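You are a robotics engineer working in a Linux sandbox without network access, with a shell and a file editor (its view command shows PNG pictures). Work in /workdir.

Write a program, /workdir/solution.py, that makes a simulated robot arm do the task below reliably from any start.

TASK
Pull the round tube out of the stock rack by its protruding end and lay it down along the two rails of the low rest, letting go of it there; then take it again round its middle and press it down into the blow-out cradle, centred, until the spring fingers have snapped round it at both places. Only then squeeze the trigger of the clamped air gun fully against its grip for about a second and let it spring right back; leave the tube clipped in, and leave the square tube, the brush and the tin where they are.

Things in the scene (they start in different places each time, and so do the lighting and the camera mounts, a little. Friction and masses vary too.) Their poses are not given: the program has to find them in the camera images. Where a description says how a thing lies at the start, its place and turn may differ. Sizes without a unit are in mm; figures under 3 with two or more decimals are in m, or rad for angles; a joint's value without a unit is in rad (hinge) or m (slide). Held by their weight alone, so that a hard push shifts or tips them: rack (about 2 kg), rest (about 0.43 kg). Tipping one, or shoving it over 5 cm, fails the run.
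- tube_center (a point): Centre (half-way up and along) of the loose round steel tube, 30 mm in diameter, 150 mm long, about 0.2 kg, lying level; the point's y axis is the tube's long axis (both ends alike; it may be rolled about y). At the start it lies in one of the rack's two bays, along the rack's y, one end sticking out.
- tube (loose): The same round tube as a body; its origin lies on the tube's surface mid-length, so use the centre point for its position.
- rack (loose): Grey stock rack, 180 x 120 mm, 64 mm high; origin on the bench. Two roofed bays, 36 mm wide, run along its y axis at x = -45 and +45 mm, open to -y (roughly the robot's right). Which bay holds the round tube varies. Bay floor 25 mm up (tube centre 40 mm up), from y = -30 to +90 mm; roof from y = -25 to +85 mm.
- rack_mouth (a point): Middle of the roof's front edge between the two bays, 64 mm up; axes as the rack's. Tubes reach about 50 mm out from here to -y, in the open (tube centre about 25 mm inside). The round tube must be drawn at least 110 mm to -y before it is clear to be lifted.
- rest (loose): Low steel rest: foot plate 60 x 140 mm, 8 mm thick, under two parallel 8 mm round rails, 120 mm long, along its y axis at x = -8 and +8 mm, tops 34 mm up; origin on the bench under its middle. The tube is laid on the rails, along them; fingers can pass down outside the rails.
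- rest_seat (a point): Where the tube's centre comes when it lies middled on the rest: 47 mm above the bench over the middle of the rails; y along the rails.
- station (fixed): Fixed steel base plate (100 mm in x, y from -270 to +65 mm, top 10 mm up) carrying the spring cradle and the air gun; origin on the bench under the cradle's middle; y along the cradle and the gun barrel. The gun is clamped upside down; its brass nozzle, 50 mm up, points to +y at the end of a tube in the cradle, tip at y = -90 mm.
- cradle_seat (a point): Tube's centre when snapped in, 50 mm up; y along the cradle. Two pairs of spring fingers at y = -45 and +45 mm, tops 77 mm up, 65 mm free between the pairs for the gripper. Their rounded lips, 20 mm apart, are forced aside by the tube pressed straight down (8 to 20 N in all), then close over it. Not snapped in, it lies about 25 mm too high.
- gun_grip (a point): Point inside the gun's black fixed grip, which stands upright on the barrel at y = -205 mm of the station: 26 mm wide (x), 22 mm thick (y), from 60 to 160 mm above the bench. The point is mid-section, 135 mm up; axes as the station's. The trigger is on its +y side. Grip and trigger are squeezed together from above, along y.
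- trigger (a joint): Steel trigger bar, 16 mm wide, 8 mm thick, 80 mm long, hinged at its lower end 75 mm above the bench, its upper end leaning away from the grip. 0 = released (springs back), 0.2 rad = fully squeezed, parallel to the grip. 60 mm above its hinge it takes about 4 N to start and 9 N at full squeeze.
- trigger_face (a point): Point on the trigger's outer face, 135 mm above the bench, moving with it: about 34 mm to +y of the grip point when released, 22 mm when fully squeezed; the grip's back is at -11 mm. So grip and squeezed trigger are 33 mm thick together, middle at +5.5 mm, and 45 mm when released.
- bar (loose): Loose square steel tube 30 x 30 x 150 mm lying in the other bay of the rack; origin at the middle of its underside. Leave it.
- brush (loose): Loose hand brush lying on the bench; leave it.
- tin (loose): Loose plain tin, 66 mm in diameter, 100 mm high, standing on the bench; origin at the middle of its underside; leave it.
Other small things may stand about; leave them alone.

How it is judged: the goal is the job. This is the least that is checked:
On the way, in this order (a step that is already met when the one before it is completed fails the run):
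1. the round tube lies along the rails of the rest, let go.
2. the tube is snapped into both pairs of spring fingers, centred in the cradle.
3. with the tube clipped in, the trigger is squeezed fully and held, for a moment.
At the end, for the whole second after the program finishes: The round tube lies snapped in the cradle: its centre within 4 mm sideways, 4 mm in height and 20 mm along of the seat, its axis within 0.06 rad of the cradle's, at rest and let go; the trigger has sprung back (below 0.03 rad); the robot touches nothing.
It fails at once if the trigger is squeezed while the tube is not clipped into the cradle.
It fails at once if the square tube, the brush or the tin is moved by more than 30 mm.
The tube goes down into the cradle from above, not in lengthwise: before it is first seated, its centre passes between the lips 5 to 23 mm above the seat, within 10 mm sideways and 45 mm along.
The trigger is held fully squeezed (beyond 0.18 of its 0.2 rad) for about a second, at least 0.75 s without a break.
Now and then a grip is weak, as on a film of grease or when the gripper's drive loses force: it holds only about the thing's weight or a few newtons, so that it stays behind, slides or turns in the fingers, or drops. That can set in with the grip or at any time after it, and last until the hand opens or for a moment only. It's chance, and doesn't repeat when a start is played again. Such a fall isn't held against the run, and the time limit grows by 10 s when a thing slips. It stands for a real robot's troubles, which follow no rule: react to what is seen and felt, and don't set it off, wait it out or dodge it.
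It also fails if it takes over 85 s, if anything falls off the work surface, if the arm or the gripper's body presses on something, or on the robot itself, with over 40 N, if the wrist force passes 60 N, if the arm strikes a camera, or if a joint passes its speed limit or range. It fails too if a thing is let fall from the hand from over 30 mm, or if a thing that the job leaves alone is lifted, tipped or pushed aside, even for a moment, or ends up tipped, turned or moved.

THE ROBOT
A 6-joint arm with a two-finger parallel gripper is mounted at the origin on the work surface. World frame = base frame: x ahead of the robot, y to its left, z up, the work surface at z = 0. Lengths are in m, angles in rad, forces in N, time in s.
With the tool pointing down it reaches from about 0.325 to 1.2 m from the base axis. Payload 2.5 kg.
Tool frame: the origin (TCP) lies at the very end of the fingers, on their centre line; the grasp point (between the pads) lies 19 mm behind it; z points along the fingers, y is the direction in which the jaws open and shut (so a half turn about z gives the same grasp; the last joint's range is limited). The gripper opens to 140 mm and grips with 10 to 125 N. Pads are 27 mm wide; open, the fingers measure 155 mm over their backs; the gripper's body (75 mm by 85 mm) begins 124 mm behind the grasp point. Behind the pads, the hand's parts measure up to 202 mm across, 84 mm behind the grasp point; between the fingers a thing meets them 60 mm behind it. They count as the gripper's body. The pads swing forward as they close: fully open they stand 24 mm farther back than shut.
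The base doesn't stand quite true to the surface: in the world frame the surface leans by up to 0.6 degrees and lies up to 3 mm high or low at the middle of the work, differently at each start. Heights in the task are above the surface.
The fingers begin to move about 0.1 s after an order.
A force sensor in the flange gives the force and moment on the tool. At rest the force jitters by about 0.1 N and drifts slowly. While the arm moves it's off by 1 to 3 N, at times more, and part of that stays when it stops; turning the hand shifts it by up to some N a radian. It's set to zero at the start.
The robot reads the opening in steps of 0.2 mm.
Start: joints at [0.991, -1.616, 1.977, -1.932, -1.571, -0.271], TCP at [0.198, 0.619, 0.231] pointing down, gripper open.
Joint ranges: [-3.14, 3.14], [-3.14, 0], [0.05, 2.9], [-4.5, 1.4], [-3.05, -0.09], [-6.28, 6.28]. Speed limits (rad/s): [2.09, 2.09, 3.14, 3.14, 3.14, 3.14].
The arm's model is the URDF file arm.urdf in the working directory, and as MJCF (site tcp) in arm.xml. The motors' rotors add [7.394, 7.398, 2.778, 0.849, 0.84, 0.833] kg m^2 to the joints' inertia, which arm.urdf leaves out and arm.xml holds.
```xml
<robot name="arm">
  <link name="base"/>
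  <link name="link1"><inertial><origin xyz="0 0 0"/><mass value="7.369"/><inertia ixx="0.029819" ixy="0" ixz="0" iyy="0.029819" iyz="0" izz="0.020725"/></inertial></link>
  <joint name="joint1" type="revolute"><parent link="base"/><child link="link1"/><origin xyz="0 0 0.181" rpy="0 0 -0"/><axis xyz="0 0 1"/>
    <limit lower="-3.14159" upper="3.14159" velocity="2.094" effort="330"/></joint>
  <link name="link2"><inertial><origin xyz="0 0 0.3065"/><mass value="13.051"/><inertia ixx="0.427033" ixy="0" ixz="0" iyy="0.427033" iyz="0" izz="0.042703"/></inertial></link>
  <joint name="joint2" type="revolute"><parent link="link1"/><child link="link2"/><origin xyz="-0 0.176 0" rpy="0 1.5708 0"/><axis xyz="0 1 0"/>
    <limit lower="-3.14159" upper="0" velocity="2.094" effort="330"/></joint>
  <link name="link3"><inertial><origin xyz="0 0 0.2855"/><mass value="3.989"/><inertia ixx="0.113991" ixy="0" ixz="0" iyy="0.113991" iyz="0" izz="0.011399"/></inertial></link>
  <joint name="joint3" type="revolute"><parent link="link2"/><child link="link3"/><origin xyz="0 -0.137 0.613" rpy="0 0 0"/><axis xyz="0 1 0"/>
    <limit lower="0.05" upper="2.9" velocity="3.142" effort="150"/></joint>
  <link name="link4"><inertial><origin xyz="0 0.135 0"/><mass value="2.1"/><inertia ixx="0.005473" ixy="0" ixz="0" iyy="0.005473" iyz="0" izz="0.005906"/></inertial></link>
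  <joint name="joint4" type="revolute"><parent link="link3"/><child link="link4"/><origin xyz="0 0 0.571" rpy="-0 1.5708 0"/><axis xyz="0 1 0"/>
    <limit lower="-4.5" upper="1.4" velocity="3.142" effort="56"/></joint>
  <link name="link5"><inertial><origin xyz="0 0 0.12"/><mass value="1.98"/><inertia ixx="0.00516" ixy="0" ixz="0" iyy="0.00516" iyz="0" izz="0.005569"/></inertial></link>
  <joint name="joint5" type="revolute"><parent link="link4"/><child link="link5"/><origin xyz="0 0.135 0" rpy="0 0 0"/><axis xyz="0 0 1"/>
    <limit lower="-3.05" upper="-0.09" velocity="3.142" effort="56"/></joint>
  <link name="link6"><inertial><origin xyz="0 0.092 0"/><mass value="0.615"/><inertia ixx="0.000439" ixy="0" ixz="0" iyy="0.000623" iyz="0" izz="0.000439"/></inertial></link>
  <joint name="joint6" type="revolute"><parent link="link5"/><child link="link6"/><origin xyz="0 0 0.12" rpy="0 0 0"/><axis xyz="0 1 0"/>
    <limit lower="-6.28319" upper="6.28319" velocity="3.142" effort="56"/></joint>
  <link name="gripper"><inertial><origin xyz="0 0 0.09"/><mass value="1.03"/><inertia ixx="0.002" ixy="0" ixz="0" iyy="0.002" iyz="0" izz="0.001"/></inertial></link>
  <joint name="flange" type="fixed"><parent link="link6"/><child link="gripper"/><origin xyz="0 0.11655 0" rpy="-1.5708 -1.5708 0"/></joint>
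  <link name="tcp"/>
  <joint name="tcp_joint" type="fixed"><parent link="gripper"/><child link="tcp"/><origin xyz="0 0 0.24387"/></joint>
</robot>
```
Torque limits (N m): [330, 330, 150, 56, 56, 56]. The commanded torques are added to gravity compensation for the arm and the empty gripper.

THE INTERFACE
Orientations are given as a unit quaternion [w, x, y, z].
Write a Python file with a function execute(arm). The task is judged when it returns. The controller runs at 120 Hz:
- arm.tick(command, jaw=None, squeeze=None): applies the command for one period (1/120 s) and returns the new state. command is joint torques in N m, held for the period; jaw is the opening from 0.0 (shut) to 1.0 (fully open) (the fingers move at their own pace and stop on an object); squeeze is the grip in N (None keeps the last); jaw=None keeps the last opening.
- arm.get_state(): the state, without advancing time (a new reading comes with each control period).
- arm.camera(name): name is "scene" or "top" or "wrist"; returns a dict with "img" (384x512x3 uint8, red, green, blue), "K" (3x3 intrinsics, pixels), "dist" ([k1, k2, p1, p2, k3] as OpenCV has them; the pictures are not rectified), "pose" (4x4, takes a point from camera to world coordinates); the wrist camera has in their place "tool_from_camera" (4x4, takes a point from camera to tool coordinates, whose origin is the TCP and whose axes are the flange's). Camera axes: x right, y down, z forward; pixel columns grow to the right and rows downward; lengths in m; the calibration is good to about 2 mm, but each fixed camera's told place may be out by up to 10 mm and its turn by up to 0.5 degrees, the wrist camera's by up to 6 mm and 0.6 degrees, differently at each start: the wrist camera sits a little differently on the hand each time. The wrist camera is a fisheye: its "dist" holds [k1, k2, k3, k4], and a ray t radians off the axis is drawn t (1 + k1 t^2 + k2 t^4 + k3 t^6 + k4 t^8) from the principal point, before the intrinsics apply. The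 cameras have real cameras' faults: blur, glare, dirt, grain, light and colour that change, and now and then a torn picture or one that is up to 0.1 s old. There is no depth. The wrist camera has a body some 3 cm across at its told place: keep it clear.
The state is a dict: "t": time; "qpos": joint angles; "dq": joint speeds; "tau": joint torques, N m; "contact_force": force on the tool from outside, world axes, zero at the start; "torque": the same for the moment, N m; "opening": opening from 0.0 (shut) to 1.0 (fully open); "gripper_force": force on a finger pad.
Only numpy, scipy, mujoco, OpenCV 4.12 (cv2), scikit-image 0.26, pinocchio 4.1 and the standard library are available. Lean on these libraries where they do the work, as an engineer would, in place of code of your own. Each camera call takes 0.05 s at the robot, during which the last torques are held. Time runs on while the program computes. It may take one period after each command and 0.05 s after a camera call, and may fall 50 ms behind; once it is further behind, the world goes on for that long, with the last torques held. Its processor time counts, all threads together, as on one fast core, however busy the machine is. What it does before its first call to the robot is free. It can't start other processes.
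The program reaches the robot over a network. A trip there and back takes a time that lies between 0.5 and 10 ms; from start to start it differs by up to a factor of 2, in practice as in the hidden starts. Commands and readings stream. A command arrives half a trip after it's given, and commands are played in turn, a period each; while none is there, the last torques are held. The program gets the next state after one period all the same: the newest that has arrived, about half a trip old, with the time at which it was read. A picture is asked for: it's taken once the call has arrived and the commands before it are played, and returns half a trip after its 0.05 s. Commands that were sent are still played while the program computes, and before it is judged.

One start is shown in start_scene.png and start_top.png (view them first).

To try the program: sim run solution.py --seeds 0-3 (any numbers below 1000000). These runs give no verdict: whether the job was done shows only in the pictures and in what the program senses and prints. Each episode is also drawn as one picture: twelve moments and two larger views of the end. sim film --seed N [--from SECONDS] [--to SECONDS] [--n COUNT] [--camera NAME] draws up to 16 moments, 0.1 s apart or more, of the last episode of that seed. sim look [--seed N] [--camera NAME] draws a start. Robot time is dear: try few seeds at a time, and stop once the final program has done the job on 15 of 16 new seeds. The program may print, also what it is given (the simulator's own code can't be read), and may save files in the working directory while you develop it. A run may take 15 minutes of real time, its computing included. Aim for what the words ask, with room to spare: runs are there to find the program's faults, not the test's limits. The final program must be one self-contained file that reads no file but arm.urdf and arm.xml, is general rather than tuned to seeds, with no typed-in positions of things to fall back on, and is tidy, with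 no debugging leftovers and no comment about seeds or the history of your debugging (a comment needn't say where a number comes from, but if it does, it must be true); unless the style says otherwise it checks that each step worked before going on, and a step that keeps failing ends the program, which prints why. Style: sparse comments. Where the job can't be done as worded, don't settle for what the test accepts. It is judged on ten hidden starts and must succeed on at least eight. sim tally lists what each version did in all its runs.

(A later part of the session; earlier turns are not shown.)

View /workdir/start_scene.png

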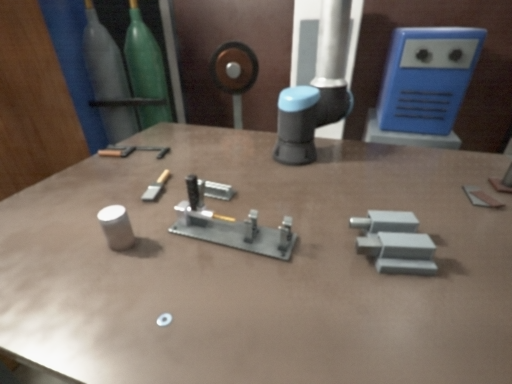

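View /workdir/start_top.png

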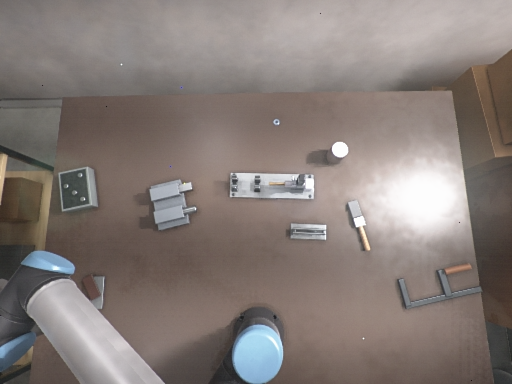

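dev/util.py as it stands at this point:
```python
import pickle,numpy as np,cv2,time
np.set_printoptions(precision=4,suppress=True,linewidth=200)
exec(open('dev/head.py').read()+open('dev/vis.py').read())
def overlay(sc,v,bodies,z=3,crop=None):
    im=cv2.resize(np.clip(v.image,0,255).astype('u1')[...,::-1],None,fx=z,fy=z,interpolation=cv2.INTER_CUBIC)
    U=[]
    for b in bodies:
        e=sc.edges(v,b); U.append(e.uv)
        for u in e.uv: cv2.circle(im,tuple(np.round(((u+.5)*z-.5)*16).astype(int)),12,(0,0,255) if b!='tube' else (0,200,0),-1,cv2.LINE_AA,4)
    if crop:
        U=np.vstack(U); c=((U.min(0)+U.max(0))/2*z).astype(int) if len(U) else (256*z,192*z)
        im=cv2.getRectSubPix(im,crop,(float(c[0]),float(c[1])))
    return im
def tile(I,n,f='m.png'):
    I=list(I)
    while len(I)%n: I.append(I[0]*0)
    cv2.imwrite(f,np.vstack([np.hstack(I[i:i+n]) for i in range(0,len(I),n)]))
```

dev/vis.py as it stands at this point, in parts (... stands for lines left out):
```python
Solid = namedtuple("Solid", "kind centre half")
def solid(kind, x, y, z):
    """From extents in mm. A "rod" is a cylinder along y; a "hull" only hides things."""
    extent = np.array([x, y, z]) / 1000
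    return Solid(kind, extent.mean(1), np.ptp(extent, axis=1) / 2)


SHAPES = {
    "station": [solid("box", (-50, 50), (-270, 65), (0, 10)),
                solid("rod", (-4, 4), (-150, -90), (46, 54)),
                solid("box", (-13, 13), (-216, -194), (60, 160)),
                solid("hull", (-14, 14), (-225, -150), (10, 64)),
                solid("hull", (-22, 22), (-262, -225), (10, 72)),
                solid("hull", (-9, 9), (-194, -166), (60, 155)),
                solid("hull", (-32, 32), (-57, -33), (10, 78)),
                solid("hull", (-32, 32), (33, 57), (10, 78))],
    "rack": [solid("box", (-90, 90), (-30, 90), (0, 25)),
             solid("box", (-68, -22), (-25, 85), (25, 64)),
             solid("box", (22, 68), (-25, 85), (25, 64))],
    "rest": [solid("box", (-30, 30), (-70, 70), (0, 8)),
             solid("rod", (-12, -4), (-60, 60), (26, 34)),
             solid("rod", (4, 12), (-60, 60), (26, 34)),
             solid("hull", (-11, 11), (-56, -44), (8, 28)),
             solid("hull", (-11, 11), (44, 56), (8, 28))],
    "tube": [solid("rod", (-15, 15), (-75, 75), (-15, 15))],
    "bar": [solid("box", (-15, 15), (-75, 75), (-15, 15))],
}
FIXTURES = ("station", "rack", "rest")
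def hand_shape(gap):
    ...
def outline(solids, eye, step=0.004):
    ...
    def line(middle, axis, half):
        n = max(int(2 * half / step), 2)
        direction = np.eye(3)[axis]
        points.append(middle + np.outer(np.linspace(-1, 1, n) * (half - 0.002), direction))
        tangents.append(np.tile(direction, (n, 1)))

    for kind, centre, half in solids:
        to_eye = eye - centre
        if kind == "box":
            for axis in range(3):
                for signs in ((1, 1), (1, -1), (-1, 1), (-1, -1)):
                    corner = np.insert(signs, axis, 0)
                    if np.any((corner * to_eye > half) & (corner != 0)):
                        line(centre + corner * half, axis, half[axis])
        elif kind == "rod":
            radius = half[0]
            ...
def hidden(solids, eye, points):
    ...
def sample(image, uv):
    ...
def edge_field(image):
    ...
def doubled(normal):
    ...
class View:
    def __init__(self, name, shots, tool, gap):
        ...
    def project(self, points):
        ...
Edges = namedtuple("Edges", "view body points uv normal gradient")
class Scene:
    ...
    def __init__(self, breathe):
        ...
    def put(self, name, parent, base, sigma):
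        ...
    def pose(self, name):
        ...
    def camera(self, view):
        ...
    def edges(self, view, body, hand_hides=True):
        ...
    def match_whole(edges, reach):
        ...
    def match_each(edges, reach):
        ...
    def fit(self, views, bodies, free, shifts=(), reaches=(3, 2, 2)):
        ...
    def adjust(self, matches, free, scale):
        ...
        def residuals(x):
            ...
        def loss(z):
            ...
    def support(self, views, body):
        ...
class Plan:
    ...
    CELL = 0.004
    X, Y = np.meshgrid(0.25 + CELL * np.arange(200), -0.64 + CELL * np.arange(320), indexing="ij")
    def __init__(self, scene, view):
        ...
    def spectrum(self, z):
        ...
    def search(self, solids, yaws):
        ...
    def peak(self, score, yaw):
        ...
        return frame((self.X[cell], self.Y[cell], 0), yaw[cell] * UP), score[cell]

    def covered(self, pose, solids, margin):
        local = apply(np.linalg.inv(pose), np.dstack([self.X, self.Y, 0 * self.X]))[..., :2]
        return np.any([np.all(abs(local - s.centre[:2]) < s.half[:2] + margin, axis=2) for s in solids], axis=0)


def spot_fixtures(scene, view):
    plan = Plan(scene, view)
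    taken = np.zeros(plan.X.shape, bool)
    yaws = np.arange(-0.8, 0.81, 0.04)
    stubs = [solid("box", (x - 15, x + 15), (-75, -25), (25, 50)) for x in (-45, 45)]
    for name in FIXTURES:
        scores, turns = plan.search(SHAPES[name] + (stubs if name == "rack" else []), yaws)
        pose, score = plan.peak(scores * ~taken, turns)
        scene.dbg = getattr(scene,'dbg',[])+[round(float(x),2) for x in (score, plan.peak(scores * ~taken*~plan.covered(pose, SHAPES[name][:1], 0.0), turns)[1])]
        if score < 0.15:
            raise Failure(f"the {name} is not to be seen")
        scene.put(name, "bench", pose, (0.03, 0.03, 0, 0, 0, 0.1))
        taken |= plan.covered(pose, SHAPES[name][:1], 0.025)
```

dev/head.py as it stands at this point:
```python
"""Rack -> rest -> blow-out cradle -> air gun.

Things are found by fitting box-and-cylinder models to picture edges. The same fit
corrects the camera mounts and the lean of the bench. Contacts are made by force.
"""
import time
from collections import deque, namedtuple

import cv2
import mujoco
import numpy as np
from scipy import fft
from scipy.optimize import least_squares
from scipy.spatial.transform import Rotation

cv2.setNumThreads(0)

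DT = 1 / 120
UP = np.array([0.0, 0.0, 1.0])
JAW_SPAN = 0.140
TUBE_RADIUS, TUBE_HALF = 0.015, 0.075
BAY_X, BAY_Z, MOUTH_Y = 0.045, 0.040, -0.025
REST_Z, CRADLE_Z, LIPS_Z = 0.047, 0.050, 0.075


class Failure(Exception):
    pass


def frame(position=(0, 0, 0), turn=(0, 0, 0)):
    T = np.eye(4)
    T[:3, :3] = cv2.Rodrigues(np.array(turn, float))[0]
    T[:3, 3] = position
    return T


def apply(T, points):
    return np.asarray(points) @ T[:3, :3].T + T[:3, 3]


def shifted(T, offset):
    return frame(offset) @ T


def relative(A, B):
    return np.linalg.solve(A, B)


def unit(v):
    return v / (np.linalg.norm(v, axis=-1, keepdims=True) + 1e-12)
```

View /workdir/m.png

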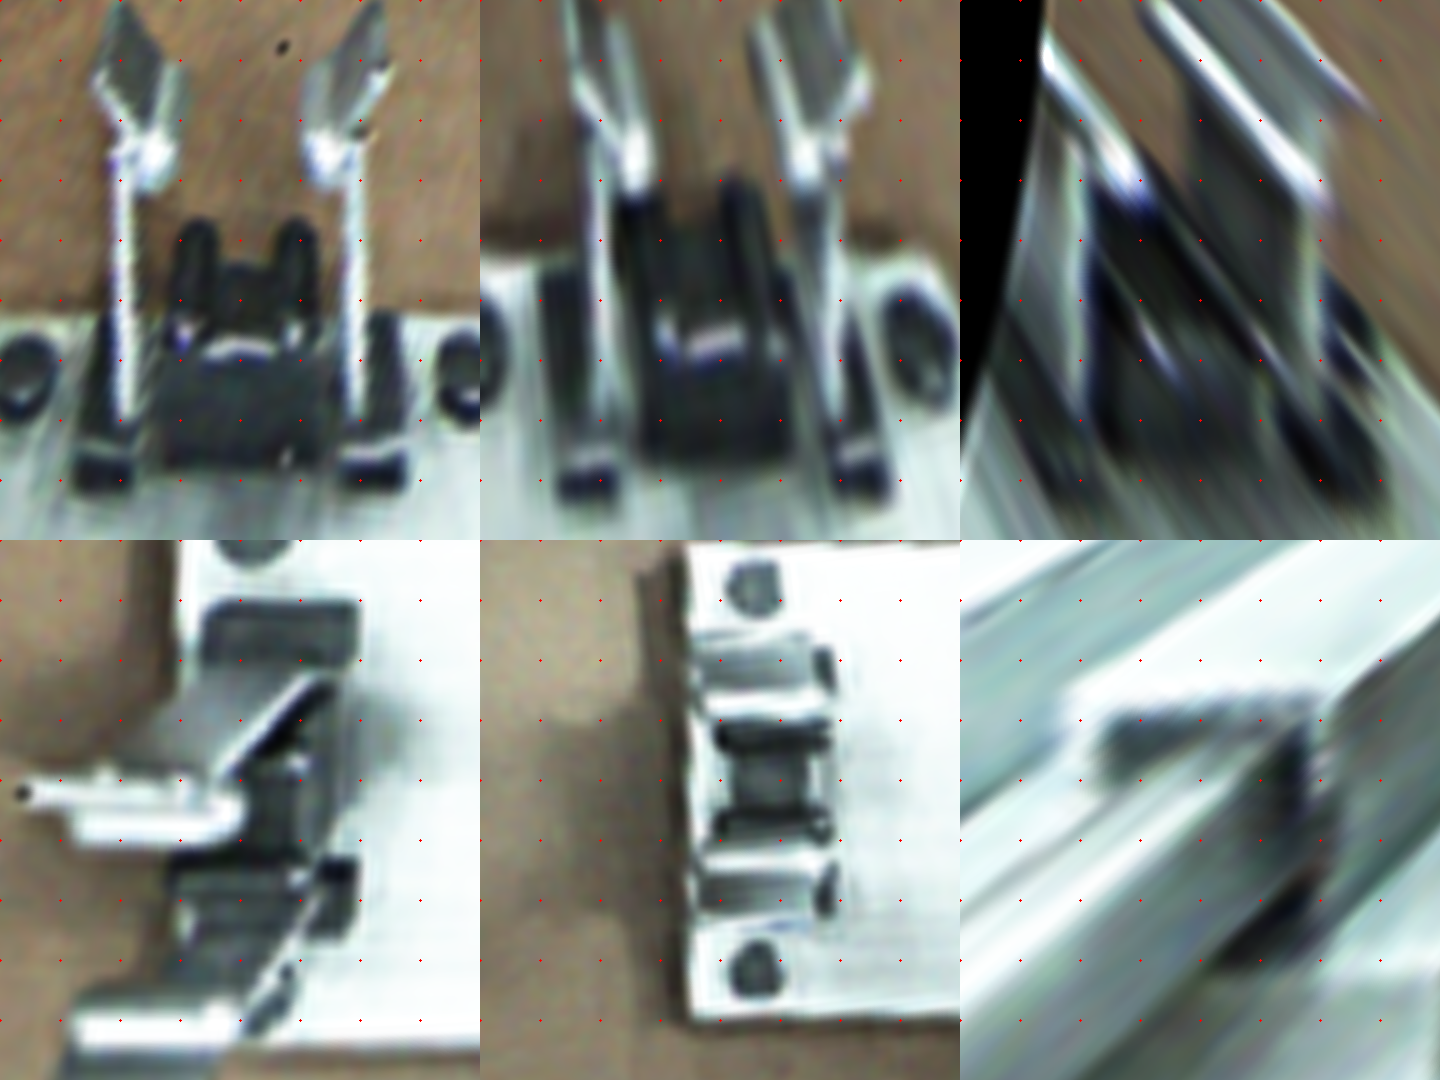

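```bash
cd /workdir; python - <<'E'
s=open('dev/vis.py').read()
s=s.replace('''solid("hull", (-32, 32), (-57, -33), (10, 78)),
                solid("hull", (-32, 32), (33, 57), (10, 78))]''','''solid("hull", (-24, 24), (-56, -34), (10, 77)),
                solid("hull", (-24, 24), (34, 56), (10, 77))]''')
s=s.replace('''    "bar": [solid("box", (-15, 15), (-75, 75), (-15, 15))],
''','''    "bar": [solid("box", (-15, 15), (-75, 75), (-15, 15))],
    "tin": [solid("can", (-33, 33), (-33, 33), (0, 100))],
''')
s=s.replace('''A "rod" is a cylinder along y; a "hull" only hides things."""''','''A "rod" is a cylinder along y, a "can" an upright one; a "hull" has no edges."""''')
s=s.replace('''        elif kind == "rod":
''','''        elif kind == "can":
            a = np.arange(0, 2 * np.pi, 0.12)
            points.append(centre + half * np.c_[np.cos(a), np.sin(a), 0 * a + 1])
            tangents.append(np.c_[-np.sin(a), np.cos(a), 0 * a])
        elif kind == "rod":
''')
a=s.index('def spot_fixtures')
s=s[:a]+'''def spot_things(scene, view):
    plan = Plan(scene, view)
    taken = np.zeros(plan.X.shape, bool)
    stubs = [solid("box", (x - 15, x + 15), (-75, -25), (25, 50)) for x in (-45, 45)]
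    for name in FIXTURES + ("tin",):
        yaws = [0.0] if name == "tin" else np.arange(-0.96, 0.97, 0.04)
        scores, turns = plan.search(SHAPES[name] + (stubs if name == "rack" else []), yaws)
        pose, score = plan.peak(scores * ~taken, turns)
        if score < 0.15 and name != "tin":
            raise Failure(f"the {name} is not to be seen")
        scene.put(name, "bench", pose, (0.03, 0.03, 0, 0, 0, 0.1))
        taken |= plan.covered(pose, SHAPES[name][:1], 0.025)


def tell_tubes_apart(scene, views):
    """Puts the tube and the bar into their bays; returns by how much that fits better than the swap."""
    def stock(side):
        for name, x in (("tube", side * BAY_X), ("bar", -side * BAY_X)):
            scene.put(name, "rack", frame((x, 0, BAY_Z)), (0.001, 0.008, 0, 0, 0, 0.005))
        scene.fit(views, ("tube", "bar"), ("tube", "bar"), reaches=(4, 2, 2))
        return scene.support(views, "tube") + scene.support(views, "bar")

    left, right = stock(-1), stock(1)
    if left > right:
        stock(-1)
    return abs(left - right)


def upright(pose):
    """The same tube pose with its y towards world +y and its x level."""
    axis = pose[:3, 1] * (1 if pose[1, 1] >= 0 else -1)
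    across = unit(np.cross(axis, UP))
    T = pose.copy()
    T[:3, :3] = np.c_[across, axis, np.cross(across, axis)]
    return T


def fit_tube(scene, views, guesses, sigma, shifts=()):
    """The best-supported tube pose reached from any of the guesses."""
    results = []
    for guess in guesses:
        scene.put("tube", None, guess, sigma)
        scene.fit(views, ["tube"], ["tube"], shifts, (4, 3, 2, 2))
        results.append((upright(scene.pose("tube")), scene.support(views, "tube")))
    pose, support = max(results, key=lambda r: r[1])
    scene.put("tube", None, pose, sigma)
    return pose, support

'''
open('dev/vis.py','w').write(s)
h=open('dev/head.py').read()
h=h.replace('from scipy.optimize','from scipy.interpolate import CubicSpline\nfrom scipy.optimize')
h=h.replace('''REST_Z, CRADLE_Z, LIPS_Z = 0.047, 0.050, 0.075
''','''REST_Z, CRADLE_Z, LIPS_Z = 0.047, 0.050, 0.075
CARRY_Z, TRAVEL_Z = 0.103, 0.190
GRASP_GAP, GRASP_DEPTH, GRIP_FORCE = 0.056, 0.016, 70
''')
h=h.replace('''def frame(''','''class Slip(Exception):
    pass


def frame(''')
h=h.replace('''def shifted(T, offset):
    return frame(offset) @ T
''','''def raised(T, height):
    return frame(height * UP) @ T


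def at_height(T, z):
    return raised(T, z - T[2, 3])


def heading(T):
    return np.arctan2(T[1, 0], T[0, 0])


def between(A, B, share):
    turn = Rotation.from_matrix(A[:3, :3].T @ B[:3, :3]).as_rotvec()
    return frame(share * (B - A)[:3, 3]) @ A @ frame(turn=share * turn)
''')
open('dev/head.py','w').write(h)
E
cat > dev/rob.py <<'E'

# ---------------------------------------------------------------- arm

class Robot:
    """Computed-torque servo with Cartesian moves on top."""
    BANDWIDTH = 19.0
    JOINT_SPEED = 0.65 * np.array([2.09, 2.09, 3.14, 3.14, 3.14, 3.14])

    def __init__(self, arm):
        self.model = mujoco.MjModel.from_xml_path("arm.xml")
        self.model.opt.gravity[:] = 0
        self.model.opt.disableflags |= mujoco.mjtDisableBit.mjDSBL_CONSTRAINT
        self.data = mujoco.MjData(self.model)
        self.arm = arm
        self.state = arm.get_state()
        self.refs = deque([np.array(self.state["qpos"])] * 4, maxlen=4)
        self.integral, self.integrate = np.zeros(6), True
        self.jaw, self.squeeze = 1.0, 40
        self.wrenches = deque([np.zeros(6)], maxlen=12)
        self.zero = np.zeros(6)
        self.clock = time.process_time()

    def fk(self, q):
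        self.data.qpos[:] = q
        mujoco.mj_kinematics(self.model, self.data)
        T = frame(self.data.site_xpos[0])
        T[:3, :3] = self.data.site_xmat[0].reshape(3, 3)
        return T

    def ik(self, T, q):
        J = np.zeros((6, 6))
        for _ in range(20):
            now = self.fk(q)
            error = np.r_[(T - now)[:3, 3], Rotation.from_matrix(T[:3, :3] @ now[:3, :3].T).as_rotvec()]
            if abs(error).max() < 1e-6:
                low, high = self.model.jnt_range.T
                if np.all((q > low + 0.03) & (q < high - 0.03)):
                    return q
                break
            mujoco.mj_comPos(self.model, self.data)
            mujoco.mj_jacSite(self.model, self.data, J[:3], J[3:], 0)
            q = q + np.linalg.solve(J, error)
        raise Failure(f"the hand cannot reach {T[:3, 3].round(3)}")

    @property
    def tool(self):
        return self.fk(self.state["qpos"])

    @property
    def target(self):
        return self.fk(self.refs[-1])

    @property
    def gap(self):
        return self.state["opening"] * JAW_SPAN

    @property
    def wrench(self):
        return np.mean(list(self.wrenches)[-3:], axis=0) - self.zero

    def tare(self):
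        self.zero = np.mean(self.wrenches, axis=0)

    def step(self, q_next):
        self.refs.append(q_next)
        q0, q1, q2, q3 = self.refs
        # The reading is about a period old, so it is compared with the reference of that time.
        error = q1 - self.state["qpos"]
        rate = (q2 - q0) / (2 * DT) - self.state["dq"]
        if self.integrate:
            self.integral = np.clip(self.integral + error * DT, -5e-4, 5e-4)
        w = self.BANDWIDTH
        self.data.qpos[:], self.data.qvel[:] = q2, (q3 - q2) / DT
        self.data.qacc[:] = (q3 - 2 * q2 + q1) / DT ** 2 + w * w * error + 1.7 * w * rate + 0.2 * w ** 3 * self.integral
        mujoco.mj_inverse(self.model, self.data)
        self.state = self.arm.tick(self.data.qfrc_inverse.copy(), jaw=self.jaw, squeeze=self.squeeze)
        self.wrenches.append(np.r_[self.state["contact_force"], self.state["torque"]])
        self.clock = time.process_time()

    def hold(self, seconds, until=None):
        for _ in range(round(seconds / DT)):
            self.step(self.refs[-1])
            if until and until():
                return True
        return False

    def breathe(self):
        """Keeps the servo running during long computations."""
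        self.hold(min(int((time.process_time() - self.clock) / DT), 8) * DT)

    def follow(self, poses, speed, until=None, ramp=0.3, turn_speed=1.8):
        """Moves through the poses without stopping. True if `until` cut the move short."""
        knots, times, last = [self.refs[-1]], [0.0], self.target
        for pose in poses:
            distance = np.linalg.norm((pose - last)[:3, 3])
            angle = Rotation.from_matrix(relative(last, pose)[:3, :3]).magnitude()
            if distance + angle < 2e-5:
                continue
            n = int(max(distance / 0.025, angle / 0.12)) + 1
            for i in range(1, n + 1):
                q = self.ik(between(last, pose, i / n), knots[-1])
                joint_time = (abs(q - knots[-1]) / self.JOINT_SPEED).max()
                times.append(times[-1] + max(distance / n / speed, angle / n / turn_speed, joint_time))
                knots.append(q)
                self.breathe()
            last = pose
        if len(knots) < 2:
            return False
        path = CubicSpline(times, knots)
        s, rate, end, stopped = 0.0, 0.0, times[-1], False
        while s < end:
            change = DT / ramp
            rate = min(rate + change, 1, max(np.sqrt(2 * (end - s) / ramp) - change / 2, change / 2))
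            s = min(s + rate * DT, end)
            self.step(path(s))
            if until and not stopped and until():
                stopped, ramp = True, min(ramp, 0.03 + speed * 0.6)
                end = min(end, s + rate ** 2 * ramp / 2)
        return stopped

    def move(self, pose, speed=0.45, until=None, **pace):
        return self.follow([pose], speed, until, **pace)

    def set_gap(self, gap):
        self.jaw = gap / JAW_SPAN

    def open_to(self, gap):
        self.set_gap(gap)
        if not self.hold(2.5, lambda: abs(self.gap - gap) < 0.003):
            raise Failure("the fingers do not reach their opening")

    def look(self, name, frames=3):
        shots = []
        for _ in range(frames):
            shots.append(self.arm.camera(name))
            self.hold(3 * DT)
        view = View(name, shots, self.tool, self.gap)
        self.breathe()
        return view

E
cat > dev/task.py <<'E'

# ---------------------------------------------------------------- planning

def tool_on_tube(along, depth=GRASP_DEPTH):
    """Tool pose in the tube's frame, with the wrist camera on the tube's +y side."""
    T = frame((0, along, -depth))
    T[:3, :3] = [[0, 1, 0], [1, 0, 0], [0, 0, -1]]
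    return T


def tool_down(position, yaw, tilt=0.0):
    return frame(position, yaw * UP) @ frame(turn=(np.pi, 0, 0)) @ frame(turn=(0, tilt, 0))


def viewpoint(spot, yaw, height, tilt=0.0):
    """Tool pose at that height which puts the wrist camera straight above the spot."""
    T = tool_down((0, 0, height), yaw, tilt)
    T[:2, 3] = spot[:2] - apply(T, (0.079, 0, -0.224))[:2]
    T[:2, 3] *= max(1, 0.40 / np.linalg.norm(T[:2, 3]))
    return T


def hand_spheres(gap):
    """Rows of x, y, z and radius that cover the fingers and their links, in the tool frame."""
    h = gap / 2
    rows = [(0.008, h + 0.006, -0.006, 0.006), (0.008, h + 0.007, -0.022, 0.007), (0.006, h + 0.010, -0.045, 0.010),
            (0.004, h / 2 + 0.030, -0.075, 0.014), (0.004, h / 2 + 0.050, -0.110, 0.018)]
    return np.array([(i * x, j * y, z, r) for x, y, z, r in rows for i in (-1, 1) for j in (-1, 1)])


def loaded_spheres(grip):
    """The same for the tube and the hand that holds it, in the tube's frame."""
    hand = hand_spheres(2 * TUBE_RADIUS)
    hand[:, :3] = apply(grip, hand[:, :3])
    body = [(0, y, 0, TUBE_RADIUS) for y in np.linspace(-0.06, 0.06, 9)]
    a = np.arange(12) * np.pi / 6
    rims = [np.c_[TUBE_RADIUS * np.cos(a), 0 * a + y, TUBE_RADIUS * np.sin(a), 0 * a] for y in (-TUBE_HALF, TUBE_HALF)]
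    return np.vstack([hand, body, *rims])


def clearance(scene, poses, spheres, names=FIXTURES + ("tin",)):
    """Least distance between the spheres, at any of the poses, and the named things."""
    points = np.array([apply(T, spheres[:, :3]) for T in poses])
    least = np.inf
    for name in names:
        local = apply(np.linalg.inv(scene.pose(name)), points)
        for _, centre, half in SHAPES[name]:
            over = abs(local - centre) - half
            distance = np.linalg.norm(np.maximum(over, 0), axis=2) + np.minimum(over.max(2), 0)
            least = min(least, (distance - spheres[:, 3]).min())
    scene.breathe()
    return least


def drawing_path(rack, bay, depth, swing):
    """Tube poses from `depth` under the roof until it is out, turning by up to `swing` in the bay's play."""
    play = 0.004
    poses = []
    for d in np.r_[np.arange(depth, 0.032, -0.01), np.arange(min(depth, 0.03), 0, -0.002), 0]:
        turn = np.sign(swing) * min(abs(swing), np.arctan2(play, d), np.arctan2(depth - d, 0.4))
        aside = -(d * np.tan(turn) + TUBE_RADIUS * np.sin(turn) * abs(np.tan(turn))) / 2
        poses.append(rack @ frame((bay + aside, MOUTH_Y + d, BAY_Z + 0.001), turn * UP) @ frame((0, -TUBE_HALF, 0)))
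    return poses


def plan_drawing(scene, tube, grip):
    """Straight out if there is room; otherwise with the least swing that clears what stands in front."""
    rack = scene.pose("rack")
    x, y, _ = apply(relative(rack, tube), (0, TUBE_HALF, 0))
    options = []
    for swing in [0] + [side * s for s in np.arange(0.06, 0.55, 0.06) for side in (-1, 1)]:
        poses = drawing_path(rack, np.sign(x) * BAY_X, max(y - MOUTH_Y, 0.001), swing)
        turn = abs(heading(relative(rack, poses[-1])))
        beyond = (0.014 if swing == 0 else 0.007) + TUBE_RADIUS * np.sin(turn)
        poses += [poses[-1] @ frame((0, -d, 0)) for d in np.linspace(0, beyond, 6)[1:]]
        lift = [raised(poses[-1], h) for h in (0.02, 0.04, 0.06)]
        room = clearance(scene, poses + lift, loaded_spheres(grip), ("station", "rest", "tin"))
        if room > 0.005:
            return poses
        options.append((room, poses))
    room, poses = max(options, key=lambda o: o[0])
    if room < -0.004:
        raise Failure("there is no room in front of the rack to draw the tube out")
    return poses


def plan_carry(scene, start, goal, grip):
    """Tube poses to the goal: round the gun and the tin if possible, else over them."""
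    spheres = loaded_spheres(grip)
    station = scene.pose("station")
    routes = [[start, goal]]
    for x in (-0.2, -0.14, 0.14):
        for y in (0.0, -0.1, -0.2, -0.3):
            via = between(start, goal, 0.5)
            via[:2, 3] = apply(station, (x, y, 0))[:2]
            if np.linalg.norm(via[:2, 3]) > 0.42:
                routes.append([start, via, goal])
    routes.sort(key=lambda route: np.linalg.norm(np.diff([T[:3, 3] for T in route], axis=0), axis=1).sum())
    enough = min(0.009, min(clearance(scene, [T], spheres) for T in (start, goal)) - 0.002)
    for route in routes:
        poses = [between(A, B, s) for A, B in zip(route, route[1:]) for s in np.linspace(0, 1, 25)]
        if clearance(scene, poses, spheres) > enough:
            return route[1:]
    return [at_height(start, TRAVEL_Z + 0.01), at_height(goal, TRAVEL_Z + 0.01), goal]


def plan_grip(scene, tube):
    """The grip nearest the middle at which the fingers can come down beside the tube."""
    options = []
    for along in (0, -0.02, 0.02, -0.04, 0.04, -0.055, 0.055):
        above_bench = apply(relative(scene.pose("bench"), tube), (0, along, 0))[2]
        for depth in (GRASP_DEPTH, 0.010, 0.006):
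            for gap in (GRASP_GAP, 0.042):
                grip = tool_on_tube(along, np.clip(above_bench - 0.004, 0.006, depth))
                poses = [tube @ raised(grip, h) for h in (0, 0.02, 0.04, 0.06)]
                room = min(clearance(scene, poses, hand_spheres(g)) for g in (gap, 2 * TUBE_RADIUS))
                if room > 0.002:
                    return grip, gap
                options.append((room, grip, gap))
    return max(options, key=lambda o: o[0])[1:]


# ---------------------------------------------------------------- the job

class Job:
    def __init__(self, arm):
        self.robot = Robot(arm)
        self.scene = Scene(self.robot.breathe)
        self.home = self.robot.target
        self.grip = None

    def seat(self, name, z):
        return self.scene.pose(name) @ frame(z * UP)

    def travel(self, pose):
        """Moves the empty hand to the pose by way of a height that clears everything."""
        robot = self.robot
        robot.integrate = True
        here = robot.target
        line = [between(here, pose, s) for s in np.linspace(0, 1, 25)]
        if clearance(self.scene, line, hand_spheres(max(robot.gap, robot.jaw * JAW_SPAN))) < 0.02:
            for T in (here, pose):
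                robot.move(at_height(T, max(T[2, 3], TRAVEL_Z)))
        robot.move(pose)

    def view_from(self, pose):
        self.travel(pose)
        self.robot.hold(0.12)
        return self.robot.look("wrist")

    def survey(self):
        robot, scene = self.robot, self.scene
        robot.set_gap(0)
        self.first_top = robot.look("top")
        views = [self.first_top, robot.look("scene")]
        spot_things(scene, self.first_top)
        station, rack, rest = (scene.pose(name) for name in FIXTURES)
        quarter = np.pi / 2
        for thing, spot, yaw, height, tilt in (
                (rack, (0, 0.02, 0), quarter, 0.14, 0),
                (station, (0, 0, 0), 0, 0.15, -0.4),
                (rest, (0, 0.02, 0), -quarter, TRAVEL_Z, -0.3),
                (rest, (0.02, 0, 0), 0, TRAVEL_Z, -0.5),
                (rack, (0.03, -0.17, 0), 0, 0.14, -0.4),
                (rack, (0, -0.04, 0), quarter, 0.13, -0.3)):
            views.append(self.view_from(viewpoint(apply(thing, spot), heading(thing) + yaw, height, tilt)))
        free = ("bench", "wrist", "top", "scene") + FIXTURES
        scene.fit(views, FIXTURES, free, shifts=(14, 6), reaches=(3,))
        margin = tell_tubes_apart(scene, views)
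        scene.fit(views, FIXTURES, free, reaches=(2, 2))
        print('DBG survey', robot.state['t'], margin, [round(scene.support(views[2:], n), 2) for n in FIXTURES + ('tube', 'bar')])
        for name in FIXTURES:
            if scene.support(views[2:], name) < 0.2:
                raise Failure(f"the {name} could not be located")
        return scene.pose("tube")

    def place_of(self, tube):
        for name, seat in (("cradle", self.seat("station", CRADLE_Z)), ("rest", self.seat("rest", REST_Z))):
            T = relative(seat, tube)
            x, y, z = abs(T[:3, 3])
            if x < 0.005 and z < 0.006 and y < 0.04 and np.hypot(T[0, 1], T[2, 1]) < 0.08:
                return name
        x, y, z = relative(self.scene.pose("station"), tube)[:3, 3]
        if abs(x) < 0.008 and abs(y) < 0.04 and CRADLE_Z < z < LIPS_Z + 0.01:
            return "lips"
        x, y, z = apply(relative(self.scene.pose("rack"), tube), (0, TUBE_HALF, 0))
        if abs(abs(x) - BAY_X) < 0.012 and y > MOUTH_Y - 0.002 and abs(z - BAY_Z) < 0.015:
            return "rack"
        return "elsewhere"

    def lost(self):
        return self.robot.gap < 0.024

    def bump(self, limit):
        return lambda: np.linalg.norm(self.robot.wrench[:3]) > limit or (self.grip is not None and self.lost())

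    def take(self, tube, grip, gap=GRASP_GAP):
        robot = self.robot
        robot.set_gap(gap)
        self.travel(tube @ raised(grip, 0.065))
        robot.open_to(gap)
        robot.hold(0.1)
        robot.tare()
        robot.integrate = False
        if robot.move(tube @ grip, 0.09, self.bump(10)):
            raise Slip("the fingers met something on the way down")
        robot.squeeze = GRIP_FORCE
        robot.set_gap(0)
        robot.hold(1.0, lambda: robot.gap < 0.033)
        robot.hold(0.3)
        print('DBG take', robot.state['t'], robot.gap, robot.state['gripper_force'], robot.wrench.round(2))
        if not 0.026 < robot.gap < 0.034:
            raise Slip("the fingers missed the tube")
        self.grip = grip

    def held(self):
        return self.robot.target @ np.linalg.inv(self.grip)

    def move_tube(self, poses, speed, limit=12, **pace):
        self.robot.tare()
        if self.robot.follow([T @ self.grip for T in poses], speed, self.bump(limit), **pace):
            raise Slip("the tube left the fingers" if self.lost() else "the tube caught on something")

    def check_grip(self):
        """Looks at the tube in the fingers and takes up any small shift."""
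        robot = self.robot
        robot.hold(0.12)
        views = [robot.look("wrist", 1), robot.look("scene", 1)]
        expected = robot.tool @ np.linalg.inv(self.grip)
        seen, support = fit_tube(self.scene, views, [expected], (0.001, 0.01, 0.004, 0.05, 0, 0.01))
        shift = relative(expected, seen)
        print('DBG grip', round(robot.state['t'],2), round(support, 2), (shift[:3, 3] * 1e3).round(1), shift[[0, 2], 1].round(3))

    def release(self):
        robot = self.robot
        robot.open_to(0.046)
        self.grip = None
        robot.move(robot.target @ frame((0, 0, -0.06)), 0.25)

    def draw(self, tube):
        rear = apply(relative(self.scene.pose("rack"), tube), (0, TUBE_HALF, 0))[1]
        grip = tool_on_tube(min(TUBE_HALF - (rear - MOUTH_Y) - 0.022, 0), 0.013)
        path = plan_drawing(self.scene, tube, grip)
        self.take(tube, grip)
        self.move_tube(path, 0.07, limit=9, turn_speed=0.3)
        self.check_grip()

    def carry(self, goal):
        start, goal = (at_height(T, self.seat("bench", CARRY_Z)[2, 3]) for T in (self.held(), goal))
        level = frame(start[:3, 3], heading(start) * UP)
        route = plan_carry(self.scene, level, goal, self.grip)
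        self.move_tube([level], 0.15)
        for pose in route:
            self.move_tube([pose], 0.25, ramp=0.4, turn_speed=1.0)
        self.check_grip()

    def lay_on_rest(self):
        robot = self.robot
        seat = self.seat("rest", REST_Z)
        self.carry(seat)
        self.move_tube([raised(seat, 0.008)], 0.12)
        robot.hold(0.15)
        robot.tare()
        touched = robot.move(raised(seat, -0.005) @ self.grip, 0.015, lambda: robot.wrench[2] > 3.5, ramp=0.1)
        print('DBG lay', robot.state['t'], touched, robot.wrench.round(2), (relative(seat, robot.tool @ np.linalg.inv(self.grip))[:3, 3] * 1e3).round(1))
        self.release()
        return [seat]

    def press_into_cradle(self):
        robot = self.robot
        seat = self.seat("station", CRADLE_Z)
        self.carry(seat)
        self.move_tube([raised(seat, 0.033)], 0.08)
        robot.hold(0.1)
        robot.tare()

        def bottomed():
            height = relative(seat, robot.tool @ np.linalg.inv(self.grip))[2, 3]
            return robot.wrench[2] > (12 if height < 0.004 else 34)

        robot.move(raised(seat, -0.008) @ self.grip, 0.03, bottomed, ramp=0.1)
        print('DBG press', robot.state['t'], robot.wrench.round(2), (relative(seat, robot.tool @ np.linalg.inv(self.grip))[:3, 3] * 1e3).round(1))
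        robot.move(robot.tool, 0.03, ramp=0.1)
        self.release()
        return [seat, raised(seat, LIPS_Z - CRADLE_Z)]

    def look_for_tube(self, guesses):
        robot = self.robot
        spot, yaw = guesses[0][:3, 3], heading(guesses[0])
        robot.set_gap(0.01)
        views = [self.view_from(viewpoint(apply(guesses[0], (0, 0.03, 0)), yaw + np.pi / 2, 0.12, -0.2)),
                 self.view_from(viewpoint(apply(guesses[0], (-0.11, 0.05, 0)), yaw + np.pi / 2, 0.14)),
                 robot.look("scene")]
        tube, support = fit_tube(self.scene, views, guesses, (0.01, 0.02, 0.01, 0.1, 0, 0.1))
        T = relative(guesses[0], tube)
        print('DBG tube', round(robot.state['t'], 2), round(support, 2), (T[:3, 3] * 1e3).round(1), T[[0, 2], 1].round(3))
        return tube

    def squeeze_trigger(self):
        robot = self.robot
        station = self.scene.pose("station")
        pose = station @ tool_down((0, -0.205 + 0.0055, 0.119), 0)
        robot.set_gap(0.085)
        self.travel(raised(pose, 0.07))
        robot.open_to(0.085)
        robot.tare()
        robot.integrate = False
        if robot.move(pose, 0.1, self.bump(10)):
            raise Failure("the fingers met something above the gun")
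        robot.squeeze = 30
        robot.set_gap(0)
        robot.hold(1.5, lambda: robot.gap < 0.0342)
        robot.hold(0.9)
        print('DBG trig', robot.state['t'], robot.gap, robot.state['gripper_force'], robot.wrench.round(2))
        robot.open_to(0.085)
        robot.move(raised(pose, 0.08), 0.25)

    def run(self):
        tube = self.survey()
        self.draw(tube)
        tube = self.look_for_tube(self.lay_on_rest())
        print('DBG', self.place_of(tube))
        self.take(tube, tool_on_tube(0))
        tube = self.look_for_tube(self.press_into_cradle())
        print('DBG', self.place_of(tube))
        if self.place_of(tube) == 'cradle':
            self.squeeze_trigger()


def execute(arm):
    job = Job(arm)
    try:
        job.run()
    except (Failure, Slip) as reason:
        print("Stopped:", reason)
    job.robot.hold(0.3)
E
cat > dev/log.py <<'E'

# ---- development logging
import pickle as _pk
_L=dict(ticks=[],views=[],marks=[])
_step=Robot.step
def _s(self,q):
    _step(self,q); st=self.state
    _L['ticks'].append(np.r_[st['t'],st['qpos'],q,st['contact_force'],st['torque'],st['opening'],st['gripper_force'],self.jaw])
Robot.step=_s
_vi=View.__init__
def _v(self,name,shots,tool,gap):
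    _vi(self,name,shots,tool,gap); _L['views'].append((name,shots,tool,gap,_L['ticks'][-1][0]))
View.__init__=_v
def _wrap(n):
    f=getattr(Job,n)
    def g(self,*a,**k):
        _L['job']=self
        sc=self.scene
        _L['marks'].append((n,self.robot.state['t'],_pk.dumps((sc.parent,sc.base,sc.offset,sc.sigma)),self.grip))
        return f(self,*a,**k)
    setattr(Job,n,g)
for _n in [n for n in vars(Job) if n[0]!='_' and callable(vars(Job)[n]) and n not in('lost','bump','seat','held','place_of','travel','view_from','moment','turned')]: _wrap(_n)
_ex=execute
def execute(arm):
    try: _ex(arm)
    finally:
        _L.pop('job',None); _L['ticks']=np.array(_L['ticks'])
        tag='%d'%(abs(_L['views'][0][1][0]['pose'][:3,3]).sum()*1e5)
        print('log',tag); _pk.dump(_L,open(f'data/run_{tag}.pkl','wb'))
E
cat > dev/mk.sh <<'E'
cd /workdir; cat dev/head.py dev/vis.py dev/rob.py dev/task.py > solution.py; cat solution.py dev/log.py $1 > dev/try.py
E
sh dev/mk.sh; time sim run dev/try.py --seeds 0
```

```text
seed 0: ran (16.88 s, 0.49 s of it while the program computed)
  peaks (forces smoothed over 0.04 s; joint_speed as a share of its limit): {'wrist_N': 5.88, 'joint_speed': 0.64}
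  printed:
    DBG survey 12.7583 0.35205781113678203 [np.float64(0.68), np.float64(0.61), np.float64(0.59), np.float64(0.52), np.float64(0.51)]
    DBG take 15.175 0.02596 70.7793228328228 [-0.71  0.19  2.63  0.03  0.22  0.02]
    Stopped: the fingers missed the tube
    log 153402
seed 0 drawn, picture: /workdir/pics/film_3_0.png
1 run

real	0m50.662s
user	0m0.049s
sys	0m0.009s
```

```bash
cd /workdir; cat > dev/tk.py <<'E'
import pickle,sys,numpy as np
np.set_printoptions(precision=3,suppress=True,linewidth=200)
exec(open('solution.py').read())
L=pickle.load(open(f'data/run_{sys.argv[1]}.pkl','rb')); a,b,n=map(float,sys.argv[2:5])
class A:
    def get_state(s): return dict(qpos=np.zeros(6))
r=Robot(A())
print([(m[0],round(m[1],1)) for m in L['marks']])
T=L['ticks']; T=T[(T[:,0]>a)&(T[:,0]<b)][::int(n)]
for t in T:
    P=r.fk(t[1:7]); Q=r.fk(t[7:13])
    print('%.2f'%t[0],(P[:3,3]*1e3).round(1),((Q-P)[:3,3]*1e3).round(1),t[13:16].round(1),(P[:3,:3].T@t[16:19]).round(3),'%.1f %.1f'%(t[19]*140,t[20]))
E
python dev/tk.py 153402 14.3 15.5 3
```

View /workdir/pics/film_3_0.png

```text
[('run', 0.0), ('survey', 0.0), ('draw', 12.9), ('take', 12.9)]
14.31 [510.8 159.6  49.9] [-0.1 -0.3 -0.8] [-0.8  0.7  0.3] [ 0.009 -0.001 -0.003] 55.9 0.0
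14.33 [510.8 159.6  47.6] [-0.1 -0.2 -0.8] [-0.6  0.1  0.2] [ 0.008 -0.022 -0.006] 55.9 0.0
14.36 [510.8 159.6  45.4] [-0.1 -0.2 -0.8] [-0.6  0.2  0. ] [ 0.002  0.    -0.002] 55.9 0.0
14.38 [510.8 159.7  43.1] [-0.1 -0.3 -0.7] [-0.7 -0.7 -0.3] [ 0.027 -0.029 -0.003] 55.9 0.0
14.41 [510.8 159.7  41.1] [-0.1 -0.3 -0.7] [ 0.1 -0.2 -0.4] [-0.008 -0.012  0.003] 55.9 0.0
14.43 [510.7 159.7  39.3] [-0.  -0.3 -0.6] [-0.7  0.  -1.3] [ 0.012 -0.018  0.005] 55.9 0.0
14.46 [510.7 159.7  37.6] [-0.  -0.3 -0.6] [-0.6 -0.1 -0.8] [ 0.005 -0.013 -0.006] 55.9 0.0
14.48 [510.7 159.7  36.1] [-0.1 -0.3 -0.5] [-0.7  0.3  0. ] [ 0.005 -0.013 -0.01 ] 55.9 0.0
14.51 [510.7 159.7  34.8] [-0.1 -0.3 -0.4] [-0.7  0.3  0.3] [ 0.017 -0.021 -0.005] 55.9 0.0
14.53 [510.7 159.7  33.7] [-0.1 -0.3 -0.4] [-0.6  0.3 -0.1] [ 0.037 -0.021  0.   ] 55.9 0.0
14.56 [510.7 159.7  32.8] [-0.1 -0.3 -0.3] [-0.9 -0.1 -0.7] [ 0.023 -0.03   0.003] 55.9 0.0
14.58 [510.8 159.7  32.1] [-0.1 -0.3 -0.2] [-0.4  0.3 -1.1] [ 0.004 -0.016  0.   ] 55.9 0.0
14.61 [510.8 159.7  31.5] [-0.1 -0.3 -0.2] [-0.5 -0.2 -0.6] [ 0.006 -0.005  0.001] 55.9 0.0
14.63 [510.8 159.7  31.1] [-0.1 -0.3 -0.1] [-0.6 -0.2 -0.9] [-0.001 -0.004  0.003] 55.9 0.0
14.66 [510.8 159.7  31. ] [-0.1 -0.3 -0. ] [-0.7  0.2 -1. ] [ 0.    -0.009  0.002] 55.9 0.0
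14.68 [510.8 159.7  30.9] [-0.1 -0.3  0. ] [-0.5  0.5 -0.3] [-0.     0.006 -0.005] 55.9 0.0
14.71 [510.8 159.7  30.9] [-0.1 -0.3  0. ] [-0.4  0.2 -0.5] [-0.001 -0.007  0.007] 55.9 0.0
14.73 [510.8 159.7  30.9] [-0.1 -0.3  0. ] [-0.4  0.2 -0.4] [ 0.001 -0.012 -0.002] 55.9 0.0
14.76 [510.8 159.7  30.9] [-0.1 -0.3  0. ] [-0.4  0.1 -0.6] [-0.005 -0.019  0.003] 55.9 0.0
14.78 [510.8 159.7  30.9] [-0.1 -0.3  0. ] [-0.5  0.3 -0.5] [-0.003  0.009 -0.   ] 53.6 0.0
14.81 [510.8 159.7  30.9] [-0.1 -0.3  0. ] [-0.3  0.4 -0.5] [0.009 0.001 0.001] 48.1 0.0
14.83 [510.8 159.7  30.9] [-0.1 -0.3  0. ] [-0.7  0.2 -0.5] [-0.003 -0.008  0.004] 42.0 0.0
14.86 [510.8 159.7  30.9] [-0.1 -0.3  0. ] [-0.6  0.1 -0.5] [-0.    -0.005 -0.012] 35.6 0.0
14.88 [510.8 159.7  30.9] [-0.1 -0.3  0. ] [-5.1  0.4  1.1] [ 1.171 -0.219 -0.053] 29.5 4.0
14.91 [511.  159.7  31.1] [-0.3 -0.2 -0.1] [-3.3 -1.   7.1] [ 0.82  -0.231 -0.079] 26.0 71.5
14.93 [511.2 159.7  31.3] [-0.5 -0.2 -0.3] [-1.3  0.3  3.2] [ 0.347  0.019 -0.028] 26.0 70.9
14.96 [511.2 159.7  31.4] [-0.6 -0.3 -0.4] [-1.3  0.5  1.7] [ 0.239 -0.092 -0.021] 26.0 70.7
14.98 [511.2 159.7  31.3] [-0.5 -0.3 -0.4] [-0.9  0.4  1.5] [ 0.054 -0.047 -0.006] 26.0 70.7
15.01 [511.2 159.7  31.3] [-0.5 -0.3 -0.4] [-1.2  0.4  2.1] [ 0.129 -0.024 -0.022] 26.0 70.7
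15.03 [511.2 159.7  31.3] [-0.5 -0.3 -0.4] [-1.2  0.2  2.3] [ 0.221 -0.071 -0.015] 26.0 70.7
15.06 [511.2 159.7  31.3] [-0.5 -0.2 -0.4] [-1.2  0.6  2.5] [ 0.21  -0.063 -0.019] 26.0 70.8
15.08 [511.2 159.7  31.3] [-0.5 -0.2 -0.4] [-1.4  0.6  2.6] [ 0.25  -0.03  -0.031] 26.0 70.8
15.11 [511.2 159.7  31.3] [-0.5 -0.2 -0.4] [-1.2  0.5  2.5] [ 0.26  -0.017 -0.03 ] 26.0 70.8
15.13 [511.2 159.7  31.3] [-0.5 -0.3 -0.4] [-1.3  0.3  2.8] [ 0.24  -0.086 -0.022] 26.0 70.8
15.16 [511.2 159.7  31.3] [-0.5 -0.3 -0.4] [-1.3  0.4  2.3] [ 0.234 -0.012 -0.02 ] 26.0 70.8
15.18 [511.2 159.7  31.3] [-0.5 -0.3 -0.4] [-1.4  0.4  2.5] [ 0.221 -0.041 -0.032] 26.0 70.8
15.21 [511.2 159.7  31.3] [-0.5 -0.3 -0.4] [-1.4  0.1  2.4] [ 0.218 -0.068 -0.022] 26.0 70.8
15.23 [511.2 159.7  31.3] [-0.5 -0.3 -0.4] [-1.2 -0.1  2.5] [ 0.251 -0.055 -0.025] 26.0 70.8
15.26 [511.2 159.7  31.3] [-0.5 -0.3 -0.4] [-1.4  0.2  2.7] [ 0.228 -0.076 -0.018] 26.0 70.8
15.28 [511.2 159.7  31.3] [-0.5 -0.2 -0.4] [-1.2  0.3  2.6] [ 0.233 -0.055 -0.017] 26.0 70.8
15.31 [511.2 159.7  31.3] [-0.5 -0.3 -0.4] [-1.4  0.2  2.5] [ 0.227 -0.063 -0.025] 26.0 70.8
15.33 [511.2 159.7  31.3] [-0.5 -0.3 -0.4] [-1.2  0.3  2.5] [ 0.216 -0.035 -0.025] 26.0 70.8
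15.36 [511.2 159.7  31.3] [-0.5 -0.3 -0.4] [-1.2  0.1  2.5] [ 0.215 -0.039 -0.025] 26.0 70.8
15.38 [511.2 159.7  31.3] [-0.5 -0.3 -0.4] [-1.5  0.1  2.5] [ 0.234 -0.047 -0.023] 26.0 70.8
15.41 [511.2 159.7  31.3] [-0.5 -0.3 -0.4] [-1.3  0.   2.7] [ 0.246 -0.064 -0.017] 26.0 70.8
15.43 [511.2 159.7  31.3] [-0.5 -0.3 -0.4] [-1.4  0.3  2.5] [ 0.229 -0.047 -0.024] 26.0 70.8
15.46 [511.2 159.7  31.3] [-0.5 -0.3 -0.4] [-1.2  0.2  2.7] [ 0.208 -0.069 -0.02 ] 26.0 70.8
```

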